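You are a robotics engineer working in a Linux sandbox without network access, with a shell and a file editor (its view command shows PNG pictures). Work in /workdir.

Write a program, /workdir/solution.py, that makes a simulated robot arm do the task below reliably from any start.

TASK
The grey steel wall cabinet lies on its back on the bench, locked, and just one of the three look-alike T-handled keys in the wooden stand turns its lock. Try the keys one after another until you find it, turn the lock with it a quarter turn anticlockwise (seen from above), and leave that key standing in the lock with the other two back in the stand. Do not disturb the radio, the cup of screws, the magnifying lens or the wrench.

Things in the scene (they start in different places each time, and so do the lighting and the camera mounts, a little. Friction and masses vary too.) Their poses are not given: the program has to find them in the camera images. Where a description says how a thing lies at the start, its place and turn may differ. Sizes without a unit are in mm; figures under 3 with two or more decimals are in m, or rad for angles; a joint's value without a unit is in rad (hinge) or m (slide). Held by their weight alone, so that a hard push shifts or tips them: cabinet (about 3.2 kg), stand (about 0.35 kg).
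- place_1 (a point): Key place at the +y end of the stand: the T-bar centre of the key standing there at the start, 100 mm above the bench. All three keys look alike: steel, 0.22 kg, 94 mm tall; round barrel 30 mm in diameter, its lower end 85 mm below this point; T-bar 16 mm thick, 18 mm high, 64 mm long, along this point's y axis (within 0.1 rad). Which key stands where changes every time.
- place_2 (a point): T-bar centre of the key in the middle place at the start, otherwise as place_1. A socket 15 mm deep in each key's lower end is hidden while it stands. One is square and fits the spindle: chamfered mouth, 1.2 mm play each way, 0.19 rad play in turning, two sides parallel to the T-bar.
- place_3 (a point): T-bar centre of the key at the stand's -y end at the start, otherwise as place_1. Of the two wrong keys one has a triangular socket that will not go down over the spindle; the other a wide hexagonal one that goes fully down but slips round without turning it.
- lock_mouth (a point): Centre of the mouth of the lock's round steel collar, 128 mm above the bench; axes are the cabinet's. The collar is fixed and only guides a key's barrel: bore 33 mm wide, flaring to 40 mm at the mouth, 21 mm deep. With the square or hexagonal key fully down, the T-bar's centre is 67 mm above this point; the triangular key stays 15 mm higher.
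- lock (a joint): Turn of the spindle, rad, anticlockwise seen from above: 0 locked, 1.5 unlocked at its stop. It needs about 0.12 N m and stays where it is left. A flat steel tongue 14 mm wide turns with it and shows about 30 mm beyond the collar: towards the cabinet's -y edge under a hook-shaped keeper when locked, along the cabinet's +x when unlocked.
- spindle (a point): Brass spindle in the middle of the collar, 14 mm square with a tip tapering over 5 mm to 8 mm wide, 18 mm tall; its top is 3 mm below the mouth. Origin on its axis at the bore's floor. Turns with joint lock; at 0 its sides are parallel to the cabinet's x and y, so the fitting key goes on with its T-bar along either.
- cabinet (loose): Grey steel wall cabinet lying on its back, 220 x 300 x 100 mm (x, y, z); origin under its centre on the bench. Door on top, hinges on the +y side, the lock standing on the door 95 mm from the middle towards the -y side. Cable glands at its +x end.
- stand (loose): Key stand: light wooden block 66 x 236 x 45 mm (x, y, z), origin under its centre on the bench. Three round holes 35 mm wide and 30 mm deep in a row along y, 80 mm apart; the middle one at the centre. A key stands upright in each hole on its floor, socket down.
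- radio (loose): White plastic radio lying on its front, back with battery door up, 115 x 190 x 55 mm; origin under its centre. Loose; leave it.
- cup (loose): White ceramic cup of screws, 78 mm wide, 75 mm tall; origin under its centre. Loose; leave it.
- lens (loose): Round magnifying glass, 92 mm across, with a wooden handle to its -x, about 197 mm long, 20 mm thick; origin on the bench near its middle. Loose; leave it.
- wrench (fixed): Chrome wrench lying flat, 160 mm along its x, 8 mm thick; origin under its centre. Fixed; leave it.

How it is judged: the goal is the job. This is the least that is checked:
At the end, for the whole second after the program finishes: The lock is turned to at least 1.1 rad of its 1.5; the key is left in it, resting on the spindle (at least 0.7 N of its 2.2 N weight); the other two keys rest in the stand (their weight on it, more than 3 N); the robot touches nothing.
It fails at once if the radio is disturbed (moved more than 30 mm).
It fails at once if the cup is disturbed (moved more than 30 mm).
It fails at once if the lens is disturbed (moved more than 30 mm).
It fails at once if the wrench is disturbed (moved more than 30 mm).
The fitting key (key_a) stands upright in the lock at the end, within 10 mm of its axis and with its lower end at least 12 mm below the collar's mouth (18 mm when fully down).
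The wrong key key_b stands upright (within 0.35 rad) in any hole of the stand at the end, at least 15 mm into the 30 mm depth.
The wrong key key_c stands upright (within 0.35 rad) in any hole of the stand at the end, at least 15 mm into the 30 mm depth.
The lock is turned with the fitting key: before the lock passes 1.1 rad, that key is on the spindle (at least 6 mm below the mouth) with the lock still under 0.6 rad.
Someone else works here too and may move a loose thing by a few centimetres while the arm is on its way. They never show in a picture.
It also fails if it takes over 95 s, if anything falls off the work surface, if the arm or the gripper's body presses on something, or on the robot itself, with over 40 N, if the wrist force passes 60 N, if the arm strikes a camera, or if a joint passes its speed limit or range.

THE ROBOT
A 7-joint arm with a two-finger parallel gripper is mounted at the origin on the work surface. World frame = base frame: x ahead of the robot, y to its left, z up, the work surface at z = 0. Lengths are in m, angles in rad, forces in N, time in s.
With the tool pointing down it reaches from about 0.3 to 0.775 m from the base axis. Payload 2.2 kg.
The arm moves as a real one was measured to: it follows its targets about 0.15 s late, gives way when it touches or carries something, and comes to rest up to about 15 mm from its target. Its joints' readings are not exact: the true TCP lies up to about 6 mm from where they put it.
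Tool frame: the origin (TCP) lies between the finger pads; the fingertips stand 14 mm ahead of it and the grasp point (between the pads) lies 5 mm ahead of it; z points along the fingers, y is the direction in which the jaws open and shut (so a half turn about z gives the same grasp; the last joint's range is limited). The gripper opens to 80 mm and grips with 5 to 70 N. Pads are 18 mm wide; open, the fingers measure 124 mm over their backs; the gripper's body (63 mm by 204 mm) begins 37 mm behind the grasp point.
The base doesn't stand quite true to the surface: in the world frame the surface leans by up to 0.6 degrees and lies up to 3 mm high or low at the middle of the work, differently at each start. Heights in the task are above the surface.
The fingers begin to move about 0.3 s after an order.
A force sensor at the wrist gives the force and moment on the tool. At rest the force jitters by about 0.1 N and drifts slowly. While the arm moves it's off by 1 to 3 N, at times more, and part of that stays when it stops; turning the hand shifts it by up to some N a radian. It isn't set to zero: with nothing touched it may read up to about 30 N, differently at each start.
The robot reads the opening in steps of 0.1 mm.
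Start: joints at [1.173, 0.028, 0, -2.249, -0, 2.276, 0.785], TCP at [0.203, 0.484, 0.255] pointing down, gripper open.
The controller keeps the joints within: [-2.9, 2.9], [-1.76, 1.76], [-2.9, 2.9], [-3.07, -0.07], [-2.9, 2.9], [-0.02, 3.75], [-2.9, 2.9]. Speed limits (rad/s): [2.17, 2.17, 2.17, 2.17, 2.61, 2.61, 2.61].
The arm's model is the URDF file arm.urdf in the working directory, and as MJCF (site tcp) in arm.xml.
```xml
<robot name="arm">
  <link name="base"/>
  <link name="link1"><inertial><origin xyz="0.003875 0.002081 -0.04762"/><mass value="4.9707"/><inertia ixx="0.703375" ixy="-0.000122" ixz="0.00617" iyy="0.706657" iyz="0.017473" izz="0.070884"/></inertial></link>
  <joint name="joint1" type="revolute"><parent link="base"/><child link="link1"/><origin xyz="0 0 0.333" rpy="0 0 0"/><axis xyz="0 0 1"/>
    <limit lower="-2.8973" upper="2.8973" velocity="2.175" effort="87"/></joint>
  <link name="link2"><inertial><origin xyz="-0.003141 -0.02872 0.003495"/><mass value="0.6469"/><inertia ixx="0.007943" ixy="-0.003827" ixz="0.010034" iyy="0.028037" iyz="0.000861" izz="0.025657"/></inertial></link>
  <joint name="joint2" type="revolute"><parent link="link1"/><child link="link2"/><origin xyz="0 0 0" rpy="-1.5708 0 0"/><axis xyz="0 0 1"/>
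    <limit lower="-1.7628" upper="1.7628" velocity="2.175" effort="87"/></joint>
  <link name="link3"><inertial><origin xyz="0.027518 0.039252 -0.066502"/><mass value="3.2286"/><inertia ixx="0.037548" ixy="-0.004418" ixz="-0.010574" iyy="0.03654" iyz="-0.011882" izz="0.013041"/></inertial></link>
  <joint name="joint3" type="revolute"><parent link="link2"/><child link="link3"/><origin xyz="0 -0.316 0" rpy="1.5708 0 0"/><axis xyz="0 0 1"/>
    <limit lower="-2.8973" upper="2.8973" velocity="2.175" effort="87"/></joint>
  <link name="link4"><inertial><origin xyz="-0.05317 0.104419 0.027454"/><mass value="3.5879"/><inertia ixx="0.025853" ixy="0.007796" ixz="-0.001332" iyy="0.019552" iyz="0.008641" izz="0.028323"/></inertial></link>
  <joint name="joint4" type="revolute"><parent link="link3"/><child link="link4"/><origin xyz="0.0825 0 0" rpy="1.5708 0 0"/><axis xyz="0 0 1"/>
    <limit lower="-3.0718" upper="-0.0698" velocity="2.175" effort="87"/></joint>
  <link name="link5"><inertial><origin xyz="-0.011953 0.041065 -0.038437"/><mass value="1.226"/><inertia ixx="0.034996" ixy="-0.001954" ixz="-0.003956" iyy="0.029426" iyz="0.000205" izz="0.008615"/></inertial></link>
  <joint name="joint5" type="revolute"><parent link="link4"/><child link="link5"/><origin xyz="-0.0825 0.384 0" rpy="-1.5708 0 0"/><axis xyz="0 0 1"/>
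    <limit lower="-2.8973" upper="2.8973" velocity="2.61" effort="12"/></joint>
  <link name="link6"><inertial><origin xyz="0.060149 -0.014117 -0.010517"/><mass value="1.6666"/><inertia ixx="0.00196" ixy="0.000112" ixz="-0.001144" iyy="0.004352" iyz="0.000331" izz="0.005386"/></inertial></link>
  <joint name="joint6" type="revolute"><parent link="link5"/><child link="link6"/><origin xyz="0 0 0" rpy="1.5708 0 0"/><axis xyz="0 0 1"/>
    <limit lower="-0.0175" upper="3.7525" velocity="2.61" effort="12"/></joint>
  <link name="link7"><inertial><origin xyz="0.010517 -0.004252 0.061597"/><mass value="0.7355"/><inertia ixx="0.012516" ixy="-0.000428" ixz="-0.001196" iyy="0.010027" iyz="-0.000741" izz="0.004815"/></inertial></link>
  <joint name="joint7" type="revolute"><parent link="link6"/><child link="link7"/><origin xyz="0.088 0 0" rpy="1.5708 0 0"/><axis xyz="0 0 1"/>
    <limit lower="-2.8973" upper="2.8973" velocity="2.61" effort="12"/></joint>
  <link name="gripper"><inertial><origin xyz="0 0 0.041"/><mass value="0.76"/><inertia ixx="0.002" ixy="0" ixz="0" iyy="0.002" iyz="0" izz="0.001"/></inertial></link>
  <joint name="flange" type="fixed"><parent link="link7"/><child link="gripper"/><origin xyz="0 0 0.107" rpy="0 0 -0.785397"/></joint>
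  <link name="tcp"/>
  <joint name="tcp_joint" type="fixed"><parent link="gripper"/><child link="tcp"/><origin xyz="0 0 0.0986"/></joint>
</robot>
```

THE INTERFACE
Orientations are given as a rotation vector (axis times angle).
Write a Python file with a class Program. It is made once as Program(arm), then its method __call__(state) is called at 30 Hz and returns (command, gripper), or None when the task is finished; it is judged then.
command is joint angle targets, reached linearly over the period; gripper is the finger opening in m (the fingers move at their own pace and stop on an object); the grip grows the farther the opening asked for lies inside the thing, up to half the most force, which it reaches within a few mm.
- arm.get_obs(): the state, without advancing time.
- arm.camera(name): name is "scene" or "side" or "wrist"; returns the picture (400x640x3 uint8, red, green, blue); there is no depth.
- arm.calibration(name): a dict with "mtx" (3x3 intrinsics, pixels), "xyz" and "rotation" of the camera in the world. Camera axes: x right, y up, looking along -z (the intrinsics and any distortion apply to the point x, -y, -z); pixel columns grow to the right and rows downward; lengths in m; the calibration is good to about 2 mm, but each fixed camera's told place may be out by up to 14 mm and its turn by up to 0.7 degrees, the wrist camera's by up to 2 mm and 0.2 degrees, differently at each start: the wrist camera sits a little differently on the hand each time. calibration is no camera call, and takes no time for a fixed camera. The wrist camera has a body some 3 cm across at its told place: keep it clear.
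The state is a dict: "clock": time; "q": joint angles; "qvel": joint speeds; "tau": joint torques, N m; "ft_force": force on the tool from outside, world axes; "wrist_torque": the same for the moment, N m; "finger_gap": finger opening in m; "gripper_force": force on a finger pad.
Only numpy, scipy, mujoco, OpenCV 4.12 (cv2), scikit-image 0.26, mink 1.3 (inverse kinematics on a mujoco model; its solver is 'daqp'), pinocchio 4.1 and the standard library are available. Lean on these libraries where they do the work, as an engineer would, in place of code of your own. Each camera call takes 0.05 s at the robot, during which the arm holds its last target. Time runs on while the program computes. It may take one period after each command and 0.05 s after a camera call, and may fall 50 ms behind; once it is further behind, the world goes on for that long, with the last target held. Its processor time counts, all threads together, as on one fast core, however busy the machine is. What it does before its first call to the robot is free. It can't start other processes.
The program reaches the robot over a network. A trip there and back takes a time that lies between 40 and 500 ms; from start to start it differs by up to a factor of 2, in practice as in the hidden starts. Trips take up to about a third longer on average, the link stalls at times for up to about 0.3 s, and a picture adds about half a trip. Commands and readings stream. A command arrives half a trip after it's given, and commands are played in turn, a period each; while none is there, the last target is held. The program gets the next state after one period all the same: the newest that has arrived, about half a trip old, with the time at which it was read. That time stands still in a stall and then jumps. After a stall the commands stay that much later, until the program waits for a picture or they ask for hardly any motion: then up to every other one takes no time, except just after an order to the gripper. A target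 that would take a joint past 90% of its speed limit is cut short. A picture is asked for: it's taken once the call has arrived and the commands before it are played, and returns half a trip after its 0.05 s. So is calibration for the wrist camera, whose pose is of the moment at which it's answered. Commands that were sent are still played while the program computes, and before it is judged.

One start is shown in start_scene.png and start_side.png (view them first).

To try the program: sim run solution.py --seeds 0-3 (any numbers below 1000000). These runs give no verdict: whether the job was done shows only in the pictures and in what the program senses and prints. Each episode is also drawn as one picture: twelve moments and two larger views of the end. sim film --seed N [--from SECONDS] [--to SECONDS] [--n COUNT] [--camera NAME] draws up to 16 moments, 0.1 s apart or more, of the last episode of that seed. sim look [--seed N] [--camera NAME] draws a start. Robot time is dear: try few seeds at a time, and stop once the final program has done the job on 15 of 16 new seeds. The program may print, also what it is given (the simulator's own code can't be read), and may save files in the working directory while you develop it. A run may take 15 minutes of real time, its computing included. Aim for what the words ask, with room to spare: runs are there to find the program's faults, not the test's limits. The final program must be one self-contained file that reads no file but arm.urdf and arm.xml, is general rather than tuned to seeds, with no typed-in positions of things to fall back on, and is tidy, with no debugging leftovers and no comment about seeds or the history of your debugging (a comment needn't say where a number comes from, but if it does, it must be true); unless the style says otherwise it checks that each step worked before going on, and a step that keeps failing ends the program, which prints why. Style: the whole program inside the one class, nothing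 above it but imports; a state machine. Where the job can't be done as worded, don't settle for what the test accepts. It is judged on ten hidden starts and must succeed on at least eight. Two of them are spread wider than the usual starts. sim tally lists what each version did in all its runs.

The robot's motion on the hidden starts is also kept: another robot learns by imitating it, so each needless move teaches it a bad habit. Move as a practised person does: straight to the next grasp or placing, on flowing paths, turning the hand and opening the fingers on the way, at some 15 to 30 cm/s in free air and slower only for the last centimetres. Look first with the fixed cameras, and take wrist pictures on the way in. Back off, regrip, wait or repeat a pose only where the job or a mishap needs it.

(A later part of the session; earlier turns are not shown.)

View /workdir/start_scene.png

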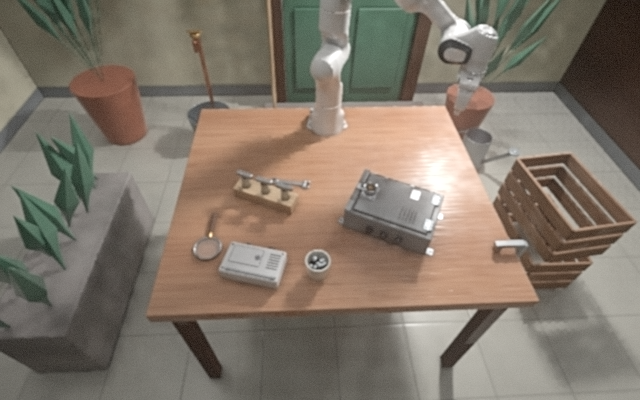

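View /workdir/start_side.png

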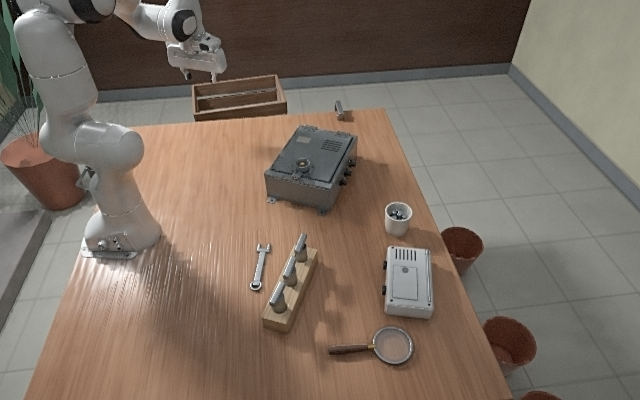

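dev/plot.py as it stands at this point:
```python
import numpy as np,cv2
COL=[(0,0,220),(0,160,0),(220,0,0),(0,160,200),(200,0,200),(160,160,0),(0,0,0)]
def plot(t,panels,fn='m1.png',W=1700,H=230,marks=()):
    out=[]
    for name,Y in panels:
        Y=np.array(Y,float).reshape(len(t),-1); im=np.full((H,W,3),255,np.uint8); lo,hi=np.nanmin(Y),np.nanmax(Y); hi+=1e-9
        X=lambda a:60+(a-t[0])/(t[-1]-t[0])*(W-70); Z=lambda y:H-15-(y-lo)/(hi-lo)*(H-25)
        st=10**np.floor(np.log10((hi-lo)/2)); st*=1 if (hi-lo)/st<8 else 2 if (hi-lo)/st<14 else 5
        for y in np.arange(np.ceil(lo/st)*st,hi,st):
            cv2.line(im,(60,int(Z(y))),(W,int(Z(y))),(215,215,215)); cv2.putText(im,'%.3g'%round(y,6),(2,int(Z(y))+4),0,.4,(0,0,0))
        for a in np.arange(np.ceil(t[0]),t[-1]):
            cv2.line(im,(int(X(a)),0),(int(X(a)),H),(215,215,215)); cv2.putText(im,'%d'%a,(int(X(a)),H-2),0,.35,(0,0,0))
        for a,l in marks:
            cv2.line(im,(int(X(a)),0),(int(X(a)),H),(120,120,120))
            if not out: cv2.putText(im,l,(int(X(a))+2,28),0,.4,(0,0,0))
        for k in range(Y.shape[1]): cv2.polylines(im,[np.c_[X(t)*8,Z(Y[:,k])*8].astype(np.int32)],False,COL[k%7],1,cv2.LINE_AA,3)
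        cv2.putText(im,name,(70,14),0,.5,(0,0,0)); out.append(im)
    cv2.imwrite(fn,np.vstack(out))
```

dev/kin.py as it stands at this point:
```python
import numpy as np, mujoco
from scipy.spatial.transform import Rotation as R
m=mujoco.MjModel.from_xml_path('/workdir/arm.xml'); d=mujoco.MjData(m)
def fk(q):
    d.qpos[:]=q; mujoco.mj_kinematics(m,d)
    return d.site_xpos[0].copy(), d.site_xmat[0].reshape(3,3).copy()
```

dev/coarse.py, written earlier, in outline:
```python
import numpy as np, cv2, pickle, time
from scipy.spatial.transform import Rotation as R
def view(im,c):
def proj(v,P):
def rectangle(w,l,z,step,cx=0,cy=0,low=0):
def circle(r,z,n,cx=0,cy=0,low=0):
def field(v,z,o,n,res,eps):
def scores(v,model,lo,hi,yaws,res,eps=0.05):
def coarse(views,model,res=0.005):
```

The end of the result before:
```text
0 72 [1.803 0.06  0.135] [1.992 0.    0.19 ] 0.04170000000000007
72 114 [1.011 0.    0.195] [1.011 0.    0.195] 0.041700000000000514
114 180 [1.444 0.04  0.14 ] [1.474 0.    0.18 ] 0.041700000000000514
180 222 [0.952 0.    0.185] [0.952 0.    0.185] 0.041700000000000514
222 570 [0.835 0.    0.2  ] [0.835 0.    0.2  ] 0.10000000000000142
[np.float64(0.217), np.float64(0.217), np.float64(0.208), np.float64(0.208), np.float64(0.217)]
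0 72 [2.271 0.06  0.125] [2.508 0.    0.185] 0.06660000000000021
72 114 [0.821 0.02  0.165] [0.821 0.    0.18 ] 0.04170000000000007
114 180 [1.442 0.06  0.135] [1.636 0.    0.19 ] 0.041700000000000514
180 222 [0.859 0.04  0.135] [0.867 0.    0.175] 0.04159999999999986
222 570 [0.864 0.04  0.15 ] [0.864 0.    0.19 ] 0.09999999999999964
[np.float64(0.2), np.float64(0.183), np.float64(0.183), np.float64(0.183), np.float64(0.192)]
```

```bash
cd /workdir; cat > dev/lsim.py <<'E'
"""Local arm model built from the identified gains, for tuning the tracker."""
import numpy as np, mujoco
Kq=np.array([40,30,50,25,35,25,10.]);Dq=np.array([4,6,5,5,3,2,1.]);Kx=np.array([750]*3+[15.]*3);Dx=np.array([37]*3+[2.]*3)
FC=np.array([.85,1.17,.65,.86,.8,.96,.49])
class Sim:
    def __init__(s,q0,fs=1,delay=.185,load=.27):
        s.m=mujoco.MjModel.from_xml_path('/workdir/arm.xml');s.m.opt.timestep=1/600;s.m.dof_frictionloss[:]=FC*fs;s.m.opt.noslip_iterations=3
        s.d=mujoco.MjData(s.m);s.d.qpos[:]=q0;s.cm=[np.array(q0)];s.delay=delay;s.load=load
    def state(s): return dict(clock=s.d.time,q=s.d.qpos.copy(),qvel=s.d.qvel+np.random.randn(7)*5e-4,ft_force=np.zeros(3),wrist_torque=np.zeros(3),finger_gap=.08)
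    def step(s,c):
        s.cm.append(np.array(c));m,d=s.m,s.d;J=np.zeros((6,7))
        for _ in range(20):
            u=max(0,(d.time-s.delay)*30+1);i=min(int(u),len(s.cm)-2);c=s.cm[i]+(u-i)*(s.cm[i+1]-s.cm[i])
            mujoco.mj_step1(m,d);mujoco.mj_jac(m,d,J[:3],J[3:],d.xpos[8],8);e=c-d.qpos
            d.qfrc_applied[:]=d.qfrc_bias+Kq*e-Dq*d.qvel+J.T@(Kx*(J@e)-Dx*(J@d.qvel))-J[2]*9.81*s.load
            mujoco.mj_step2(m,d)
if __name__=='__main__':
    import pickle;from plot import *;from kin import fk
    L=pickle.load(open('dev/data/ex1_46972.pk','rb'))['log'];S=Sim(L[0]['q']);Q=[]
    for l in L: Q.append(S.state()['q']);S.step(l['cmd'])
    t=np.arange(len(L))/30
    plot(t,[(n,np.clip(1e3*np.array([[fk(q)[0][a]-l['x'][a],fk(l['q'])[0][a]-l['x'][a]] for q,l in zip(Q,L)]),-15,15)) for a,n in enumerate('xyz')])
E
python dev/lsim.py
```

View /workdir/m1.png

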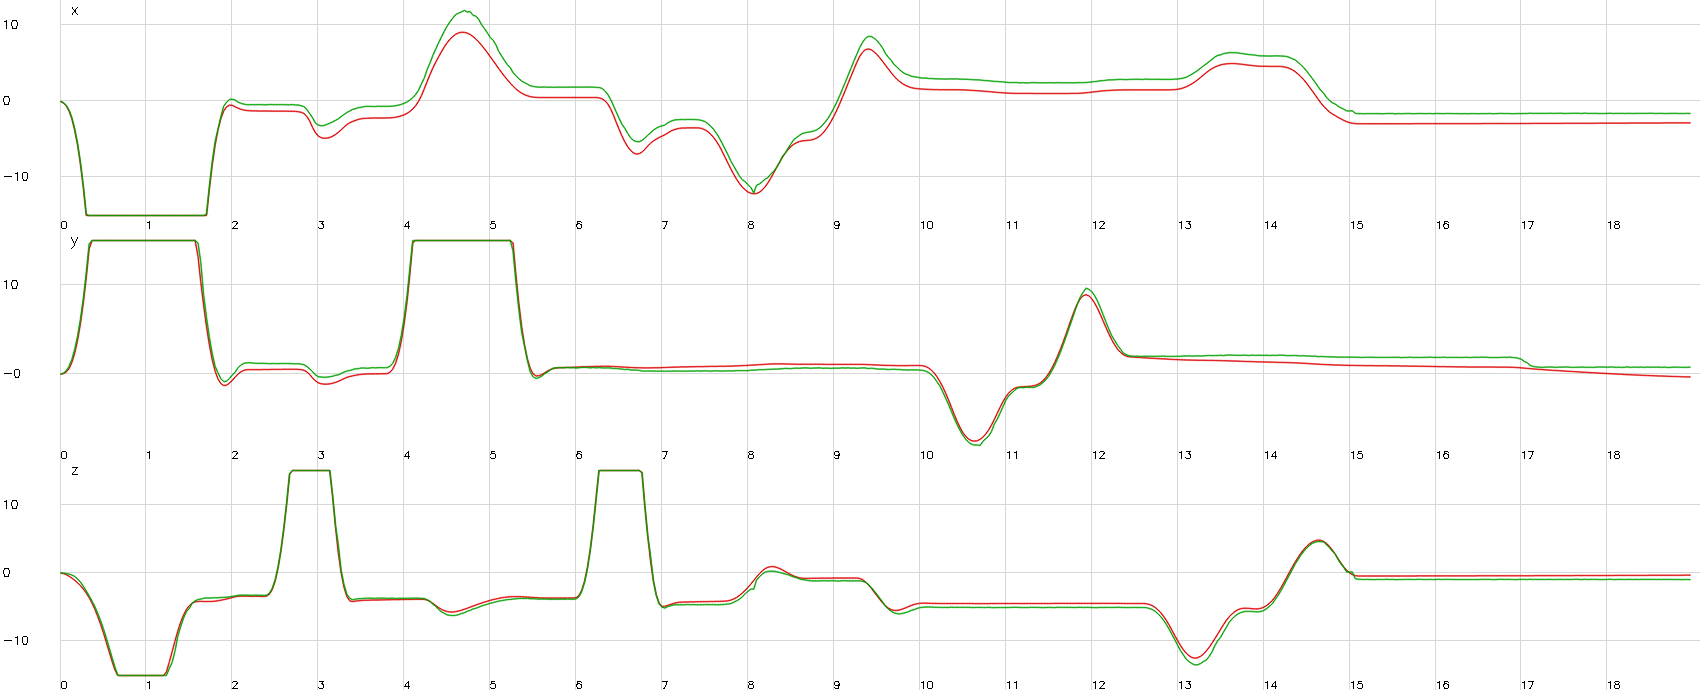

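```bash
cd /workdir; cat > dev/z1.py <<'E'
import pickle,cv2,numpy as np
out=[]
for f in('46972','90320'):
    P=pickle.load(open(f'dev/data/ex1_{f}.pk','rb'))['pics']
    a=cv2.resize(P[1]['im'][110:290,200:510,::-1] if f=='46972' else P[1]['im'][90:270,165:475,::-1],None,fx=4,fy=4,interpolation=cv2.INTER_CUBIC)
    b=cv2.resize(P[3]['im'][140:320,280:420,::-1] if f=='46972' else P[3]['im'][130:310,245:385,::-1],None,fx=4,fy=4,interpolation=cv2.INTER_CUBIC)
    out.append(np.hstack([a,b]))
cv2.imwrite('m1.png',np.vstack(out))
E
python dev/z1.py
```

View /workdir/m1.png

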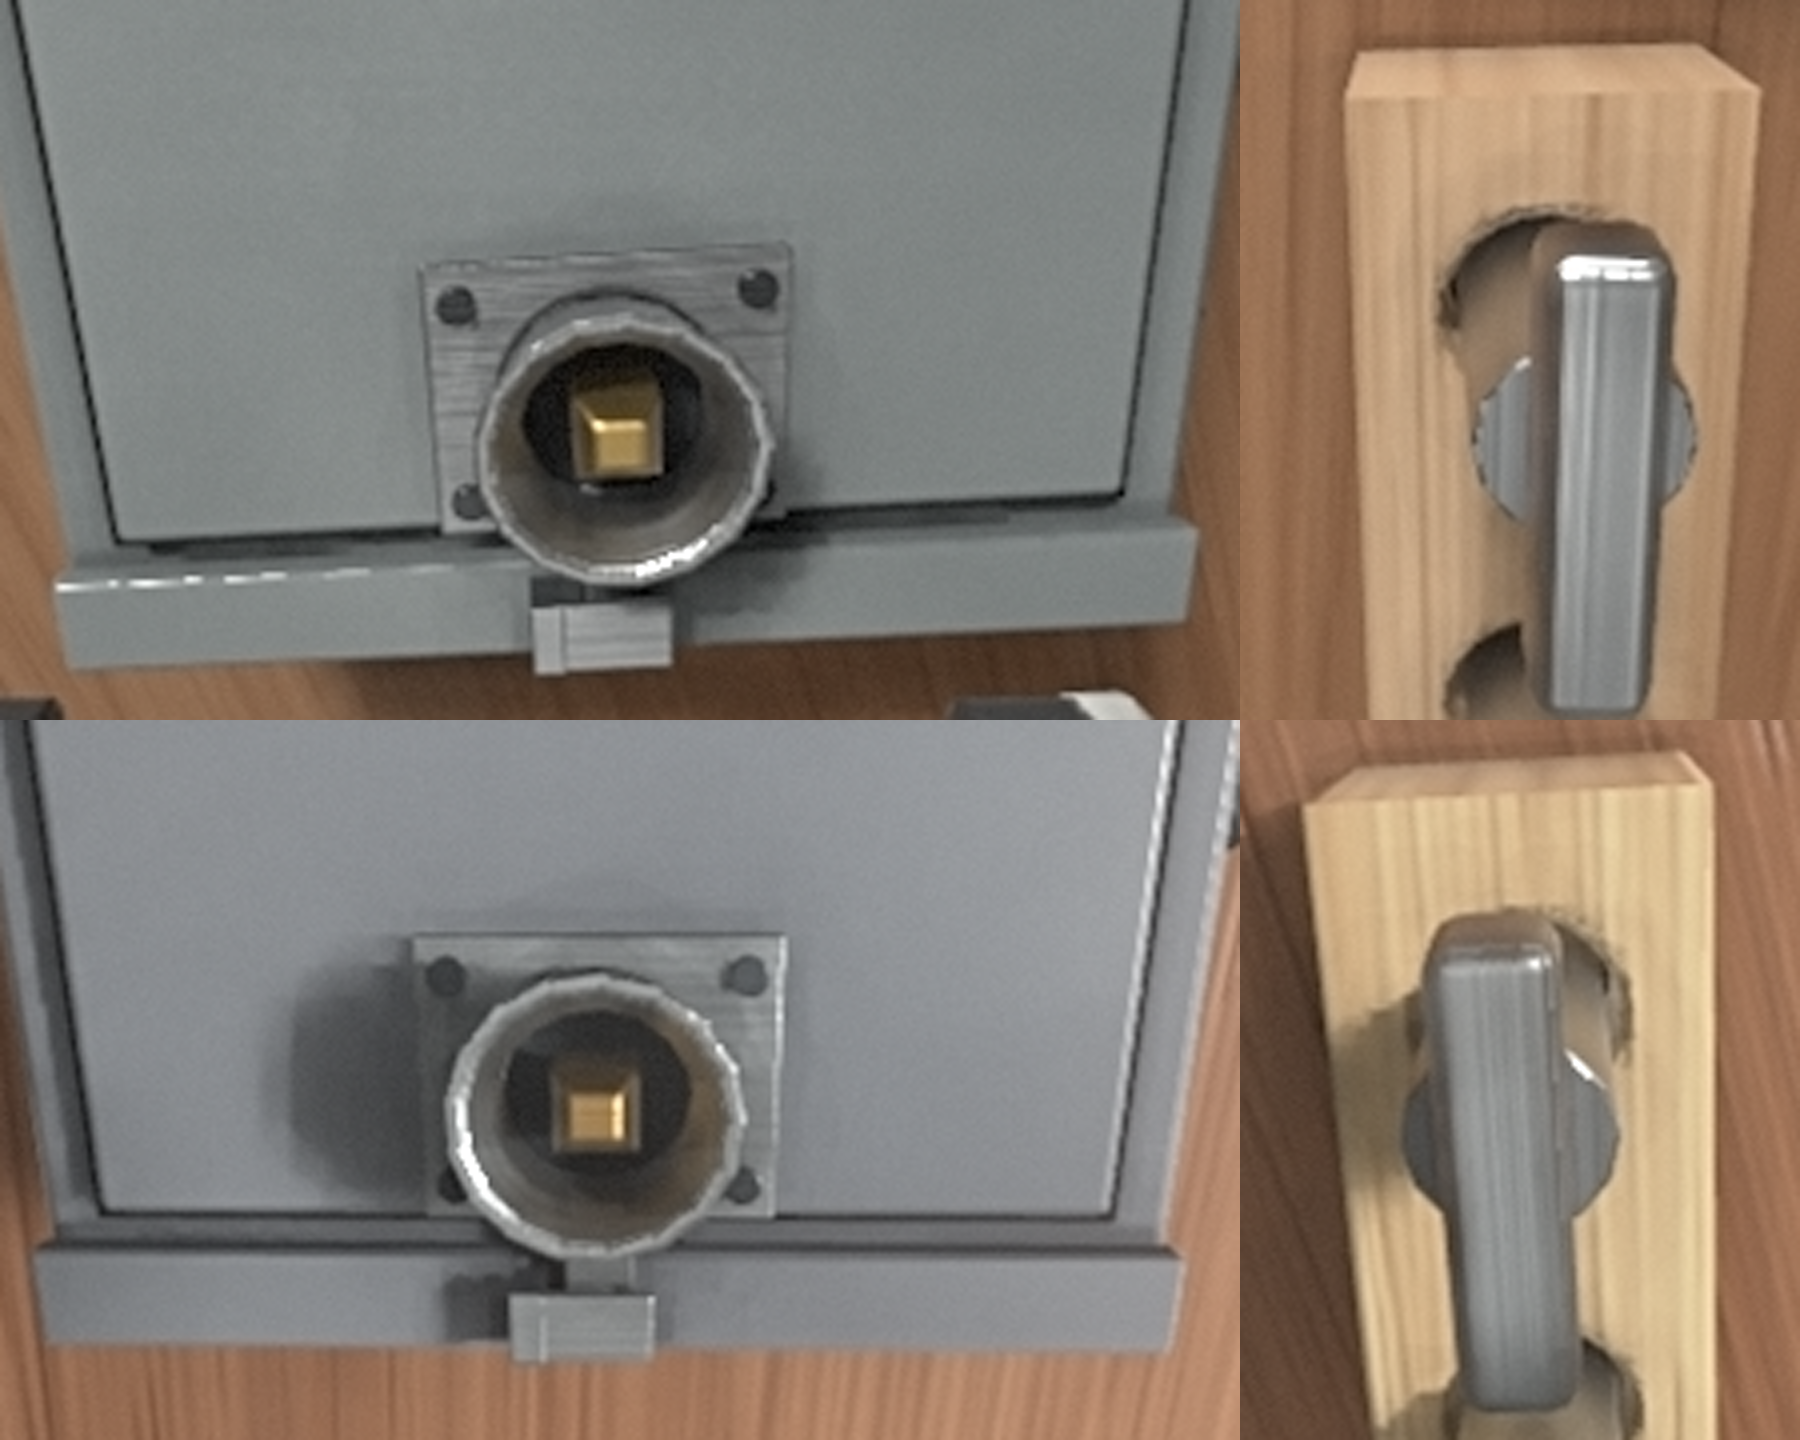

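```bash
cd /workdir; cat > dev/track.py <<'E'
import numpy as np, mujoco, mink
from collections import deque
def down(yaw):
    c,s=np.cos(yaw),np.sin(yaw); return np.array([[c,s,0],[s,-c,0],[0,0,-1.]])
class Tracker:
    KQ=np.diag([40,30,50,25,35,25,10.]);DQ=np.diag([4,6,5,5,3,2,1.]);KX=np.diag([750]*3+[15.]*3);DX=np.diag([37]*3+[2.]*3)
    FC=np.array([.85,1.15,.65,.85,.7,.95,.48]); SAG=np.array([0,-1.55,0,.78,0,0,0])
    LAG=6; V0=.004; E0=.001; AL=.6; KI=.06; KP=0.0; KM=1.0;KD=1.0;FS=.95; TE=.25
    def setup(s,q):
        s.m=mujoco.MjModel.from_xml_path('/workdir/arm.xml'); s.cfg=mink.Configuration(s.m); s.d=mujoco.MjData(s.m)
        s.task=mink.FrameTask('tcp','site',1.,1.); s.post=mink.PostureTask(s.m,cost=[0,0,.02,0,0,0,0]); s.post.set_target(np.zeros(7))
        s.cfg.update(q);p,Rm=s.fk(q); s.x=np.r_[p,np.arctan2(Rm[1,0],Rm[0,0])]
        s.hist=deque([s.ik(s.x)]*(s.LAG+1),maxlen=s.LAG+1); s.sg=np.zeros(7); s.trim=np.zeros(3); s.load=0.; s.free=True; s.acc=np.zeros(7)
    def fk(s,q):
        s.d.qpos[:]=q; mujoco.mj_kinematics(s.m,s.d); return s.d.site_xpos[0].copy(), s.d.site_xmat[0].reshape(3,3).copy()
    def ik(s,x):
        s.task.set_target(mink.SE3.from_rotation_and_translation(mink.SO3.from_matrix(down(x[3])),x[:3]))
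        for _ in range(2): s.cfg.integrate_inplace(mink.solve_ik(s.cfg,[s.task,s.post],1.,'daqp',1e-6),1.)
        return s.cfg.q.copy()
    def command(s,st):
        q=s.ik(s.x); s.hist.append(q); h=s.hist
        v=(q-h[-2])*30; s.acc+=.6*((q-2*h[-2]+h[-3])*900-s.acc)
        e=h[0]-st['q']
        s.d.qpos[:]=q; mujoco.mj_forward(s.m,s.d); J=np.zeros((6,7)); mujoco.mj_jac(s.m,s.d,J[:3],J[3:],s.d.xpos[8],8)
        K=s.KQ+J.T@s.KX@J; D=s.DQ+J.T@s.DX@J
        slow=np.exp(-(np.abs(q-h[0])/.01)**2)
        want=v+(e*slow/s.TE if s.free else 0)
        s.sg+=s.AL*(np.tanh(want/s.V0)-s.sg)
        Ma=np.zeros(7); mujoco.mj_mulM(s.m,s.d,Ma,s.acc)
        if s.free:
            err=s.fk(h[0])[0]-s.fk(st['q'])[0]; mv=s.fk(q)[0]-s.fk(h[0])[0]
            s.trim+=s.KI*np.clip(err,-.003,.003)*np.exp(-(mv/.004)**2)*np.exp(-(np.linalg.norm(mv)/.03)**2)*900
        tau=s.FS*s.FC*s.sg+s.SAG+s.KD*D@v+s.KM*Ma+J[:3].T@(s.trim+[0,0,s.load])
        return q+np.linalg.solve(K,tau)
    @staticmethod
    def profile(t,T,r):
        F=lambda u:np.where(u<r,np.maximum(u,0)**2/(2*r)-r/(4*np.pi**2)*(1-np.cos(2*np.pi*np.maximum(u,0)/r)),u-r/2)
        return float((F(t)-F(t-T))/T)
    def move(s,*legs,ramp=.45):
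        x0=s.x.copy();plan=[];a=x0;t0=0
        for b,v in legs:
            d=np.array(b)-a;T=max(np.linalg.norm(d[:3])/v,abs(d[3])/1.2,ramp);plan.append((d,t0,T));t0+=T;a=np.array(b)
        for t in np.arange(1,np.ceil((t0+ramp)*30)+1)/30:
            s.x=x0+sum(d*s.profile(t-u,T,ramp) for d,u,T in plan); yield
    def wait(s,T):
        for k in range(int(T*30)): yield
E
cat > dev/tune.py <<'E'
import sys;from track import *;from lsim import Sim;from plot import plot
np.set_printoptions(precision=2,suppress=True,linewidth=160)
def run(seed,show=False,**kw):
    rng=np.random.default_rng(seed)
    q0=np.array([1.173,.028,0,-2.249,0,2.276,.785]);S=Sim(q0,fs=rng.uniform(.85,1.15,7),delay=rng.uniform(.16,.24),load=0)
    S.bias=Tracker.SAG+rng.normal(size=7)*[.1,.25,.1,.2,.05,.05,.02]
    T=Tracker();T.__dict__.update(kw);T.setup(q0);lab=['']
    def script():
        for _ in range(3):
            k=np.array([rng.uniform(.42,.62),rng.uniform(-.25,0),.22,1.57+rng.uniform(-.4,.4)])
            lab[0]='';yield from T.move((k,.28));lab[0]='settle';yield from T.wait(.4)
            k=k+np.r_[rng.normal(size=2)*.005,0,rng.normal()*.03];k[2]=.15;lab[0]='';b=k.copy();b[2]=.105
            yield from T.move((k,.18),(b,.05));lab[0]='end';yield from T.wait(.4);lab[0]=''
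            l=np.array([rng.uniform(.45,.62),rng.uniform(.05,.25),.243,1.57+rng.uniform(-.4,.4)]);b[2]=.25
            yield from T.move((b,.25),(l,.28));lab[0]='settle';yield from T.wait(.4)
            l=l+np.r_[rng.normal(size=2)*.004,0,rng.normal()*.03];l[2]=.228;b=l.copy();b[2]=.2;lab[0]=''
            yield from T.move((l,.1),(b,.05));lab[0]='end';yield from T.wait(.4);lab[0]='';b[2]=.25;yield from T.move((b,.2))
    L=[]
    for _ in script():
        st=S.state();c=T.command(st);S.step(c);p,Rm=T.fk(st['q'])
        L.append((p-T.fk(T.hist[0])[0],Rm[:2,2],c-T.hist[-1],st['qvel'],lab[0],p,T.trim.copy()))
    g=lambda i:np.array([l[i] for l in L]);E=g(0)*1e3;lb=g(4);tip=E[:,:2]+90*g(1)
    ends=np.where(lb=='end')[0]; w=np.unique(np.r_[ends,ends-12])
    se=[i for i in range(len(lb)-1) if lb[i]=='settle' and lb[i+1]!='settle']
    if show: plot(np.arange(len(L))/30,[('err',np.clip(E,-6,6)),('tip',np.clip(tip,-6,6)),('off',g(2)),('qvel',g(3)),('p',g(5)),('trim',g(6))])
    n=np.linalg.norm(tip[w],axis=1);P=g(5)
    return n.mean(),n.max(),np.mean([np.linalg.norm(P[i]-P[i-1])*3e4 for i in se]),np.abs(np.diff(g(2),axis=0)).max()*30
if __name__=='__main__':
    for kw in eval(sys.argv[1]): print(kw,np.mean([run(i,i==0,**kw) for i in range(6)],0))
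E
sed -i 's/-J\[2\]\*9.81\*s.load/-J[2]*9.81*s.load-s.bias/; s/s.load=load$/s.load=load;s.bias=0/' dev/lsim.py
time python dev/tune.py "[dict(KI=0),dict(KI=.03),dict(KI=.1),dict(KM=0),dict(KM=0,KD=0),dict(KM=.5,KD=.7),dict(TE=1),dict(TE=1e3),dict(V0=.01),dict(V0=.002),dict(FS=.8),dict(AL=.35),{}]"
```

View /workdir/m1.png

```text
{'KI': 0} [0.59 1.01 8.76 1.06]
{'KI': 0.03} [0.39 0.95 8.72 1.06]
{'KI': 0.1} [0.35 0.87 9.63 1.07]
{'KM': 0} [ 0.55  1.5  21.04  1.11]
{'KM': 0, 'KD': 0} [ 0.53  1.4  16.02  1.02]
{'KM': 0.5, 'KD': 0.7} [0.36 0.87 8.08 1.04]
{'TE': 1} [0.45 1.16 4.9  1.05]
{'TE': 1000.0} [0.6  1.81 0.43 1.05]
{'V0': 0.01} [0.46 0.93 6.71 1.05]
{'V0': 0.002} [0.33 0.92 8.86 1.13]
{'FS': 0.8} [0.69 1.55 5.64 0.96]
{'AL': 0.35} [0.37 0.86 7.3  0.71]
{} [0.35 0.84 8.73 1.07]

real	0m58.265s
user	0m58.723s
sys	0m0.080s
```

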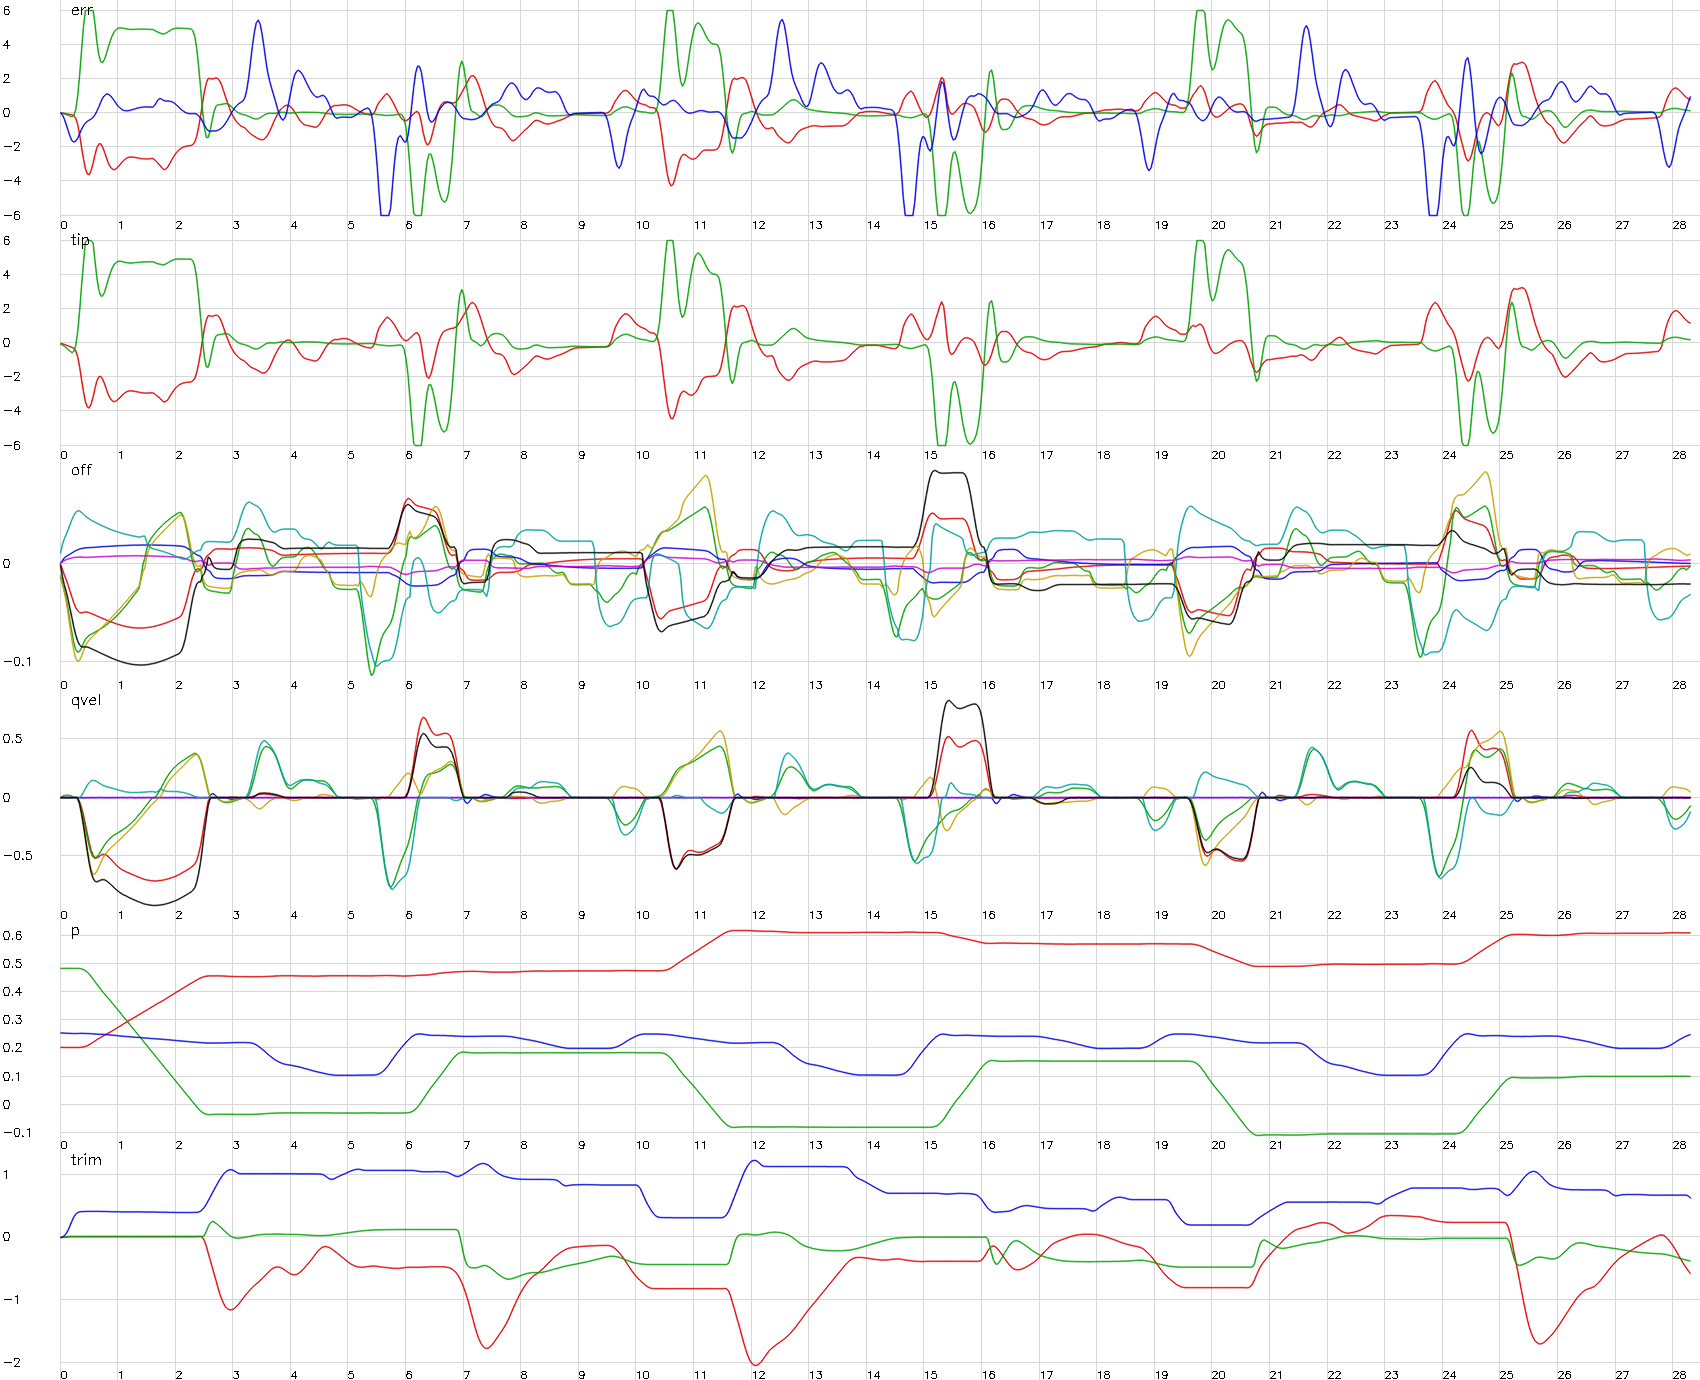

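```bash
cd /workdir; cat > dev/fine.py <<'E'
import numpy as np,cv2,pickle,time
from scipy.spatial.transform import Rotation as R
from scipy.optimize import least_squares
import coarse as C
from coarse import rectangle,circle,proj
def put(P,pose):
    return P@(R.from_rotvec([pose[4],pose[5],0])*R.from_rotvec([0,0,pose[3]])).as_matrix().T+pose[:3]
def fit(v,model,pose,mask=None,reach=(5,3,2),dbg=None,sig=(.01,.01,.005,.1,.008,.008),pivot=np.zeros(3)):
    im=cv2.transform(v['im'].astype(np.float32),np.array([[1/3,1/3,1/3],[.7,0,-.7],[-.8,1.6,-.8]],np.float32))
    P=model[:,:3];T=np.c_[-np.sin(model[:,3]),np.cos(model[:,3]),0*P[:,0]]
    p0=pose=np.array(pose,float)
    for w in reach:
        u=proj(v,put(P,pose));t=proj(v,put(P+1e-3*T,pose))-u;t/=np.linalg.norm(t,axis=1)[:,None];n=t[:,::-1]*[1,-1]
        ok=(u[:,0]>6)&(u[:,0]<634)&(u[:,1]>6)&(u[:,1]<378)
        if mask is not None: ok&=mask[np.clip(u[:,1].astype(int),0,399),np.clip(u[:,0].astype(int),0,639)]==0
        s=np.arange(-w-1.5,w+1.6,.25)
        g=(u[:,None]+s[None,:,None]*n[:,None])
        prof=sum(cv2.remap(im,(g+k*t[:,None]).astype(np.float32),None,cv2.INTER_LINEAR) for k in(-2,-1,0,1,2))/5
        G=np.linalg.norm(prof[:,6:]-prof[:,:-6],axis=2);s=s[3:-3]
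        G=cv2.GaussianBlur(G,(5,1),1)
        pk=np.zeros_like(G);pk[:,1:-1]=G[:,1:-1]*(G[:,1:-1]>=G[:,:-2])*(G[:,1:-1]>G[:,2:])
        k=(pk*np.exp(-.5*(s/w*1.3)**2)).argmax(1);st=pk[np.arange(len(k)),k];ok&=st>5
        hit=u+s[k,None]*n;wt=np.minimum(st/15,1)
        f=lambda x:np.r_[(wt*((proj(v,put(P,x))-hit)*n).sum(1))[ok]/(.2*w),(x-p0)/sig]
        pose=least_squares(f,pose,loss='cauchy',x_scale=sig,max_nfev=12).x
    r=((proj(v,put(P,pose))-hit)*n).sum(1)
    if dbg is not None: dbg.update(u=proj(v,put(P,pose)),hit=hit,ok=ok,r=r)
    return pose,(np.abs(r[ok])<.7).mean(),ok.sum()
def draw(v,dbg,box,k=3):
    x0,y0,x1,y1=box;im=cv2.resize(v['im'][y0:y1,x0:x1,::-1],None,fx=k,fy=k,interpolation=cv2.INTER_CUBIC)
    for u,h,ok,r in zip(dbg['u'],dbg['hit'],dbg['ok'],dbg['r']):
        f=lambda a:tuple(np.rint((a-[x0,y0]+.5)*k-.5).astype(int).tolist())
        cv2.circle(im,f(u),1,(0,255,0) if ok and abs(r)<.7 else (0,0,255) if ok else (255,0,0),-1)
    return im
S1=np.vstack([rectangle(.066,.236,.045,.006),[r for r in rectangle(.066,.236,0,.006) if abs(r[3]-np.pi/2)<.1]])
def standfit(v,guess,dbg=None):
    yaws=guess[2]+np.arange(-.2,.21,.025);lo=guess[:2]-.05
    S=C.scores(v,C.STAND,lo,lo+.1,yaws,.002);k,i,j=np.unravel_index(S.argmax(),S.shape)
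    p=np.r_[lo+.002*np.array([i,j]),0,yaws[k],0,0]
    return fit(v,S1,p,dbg=dbg),S.max(),p
if __name__=='__main__':
    np.set_printoptions(precision=4,suppress=True,linewidth=160);T=[]
    for f in('46972','90320'):
        D=pickle.load(open(f'dev/data/ex1_{f}.pk','rb'))
        for p in D['pics'][2:]:
            v=C.view(p['im'],p['c']);dbg={};t=time.time();print(standfit(v,D['stand'],dbg),time.time()-t);T.append(draw(v,dbg,(240,120,440,390)))
    cv2.imwrite('m1.png',np.vstack([np.hstack(T[:3]),np.hstack(T[3:])]))
E
python dev/fine.py
```

View /workdir/m1.png

```text
((array([ 0.5291, -0.0753,  0.0071,  0.091 , -0.0089, -0.001 ]), np.float64(0.972972972972973), np.int64(111)), np.float32(0.5646006), array([ 0.5315, -0.0775,  0.    ,  0.105 ,  0.    ,  0.    ])) 0.0393986701965332
((array([ 0.5285, -0.0698,  0.0065,  0.0935, -0.0045, -0.0011]), np.float64(0.9594594594594594), np.int64(74)), np.float32(0.42577437), array([ 0.5295, -0.0695,  0.    ,  0.105 ,  0.    ,  0.    ])) 0.026360034942626953
((array([ 0.5285, -0.0728,  0.0072,  0.0934, -0.0034, -0.0005]), np.float64(0.9295774647887324), np.int64(71)), np.float32(0.392527), array([ 0.5275, -0.0715,  0.    ,  0.08  ,  0.    ,  0.    ])) 0.02490520477294922
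((array([ 0.4783, -0.1328,  0.0039, -0.1972, -0.0176, -0.0013]), np.float64(0.963302752293578), np.int64(109)), np.float32(0.6771823), array([ 0.4785, -0.1325,  0.    , -0.215 ,  0.    ,  0.    ])) 0.02573108673095703
((array([ 0.4781, -0.1304,  0.0038, -0.1944, -0.0134, -0.0009]), np.float64(1.0), np.int64(86)), np.float32(0.48379672), array([ 0.4785, -0.1325,  0.    , -0.19  ,  0.    ,  0.    ])) 0.026605844497680664
((array([ 0.4734, -0.1299, -0.0077, -0.2553,  0.0209,  0.0018]), np.float64(0.4266666666666667), np.int64(75)), np.float32(0.36883464), array([ 0.4725, -0.1305,  0.    , -0.29  ,  0.    ,  0.    ])) 0.032053470611572266
```

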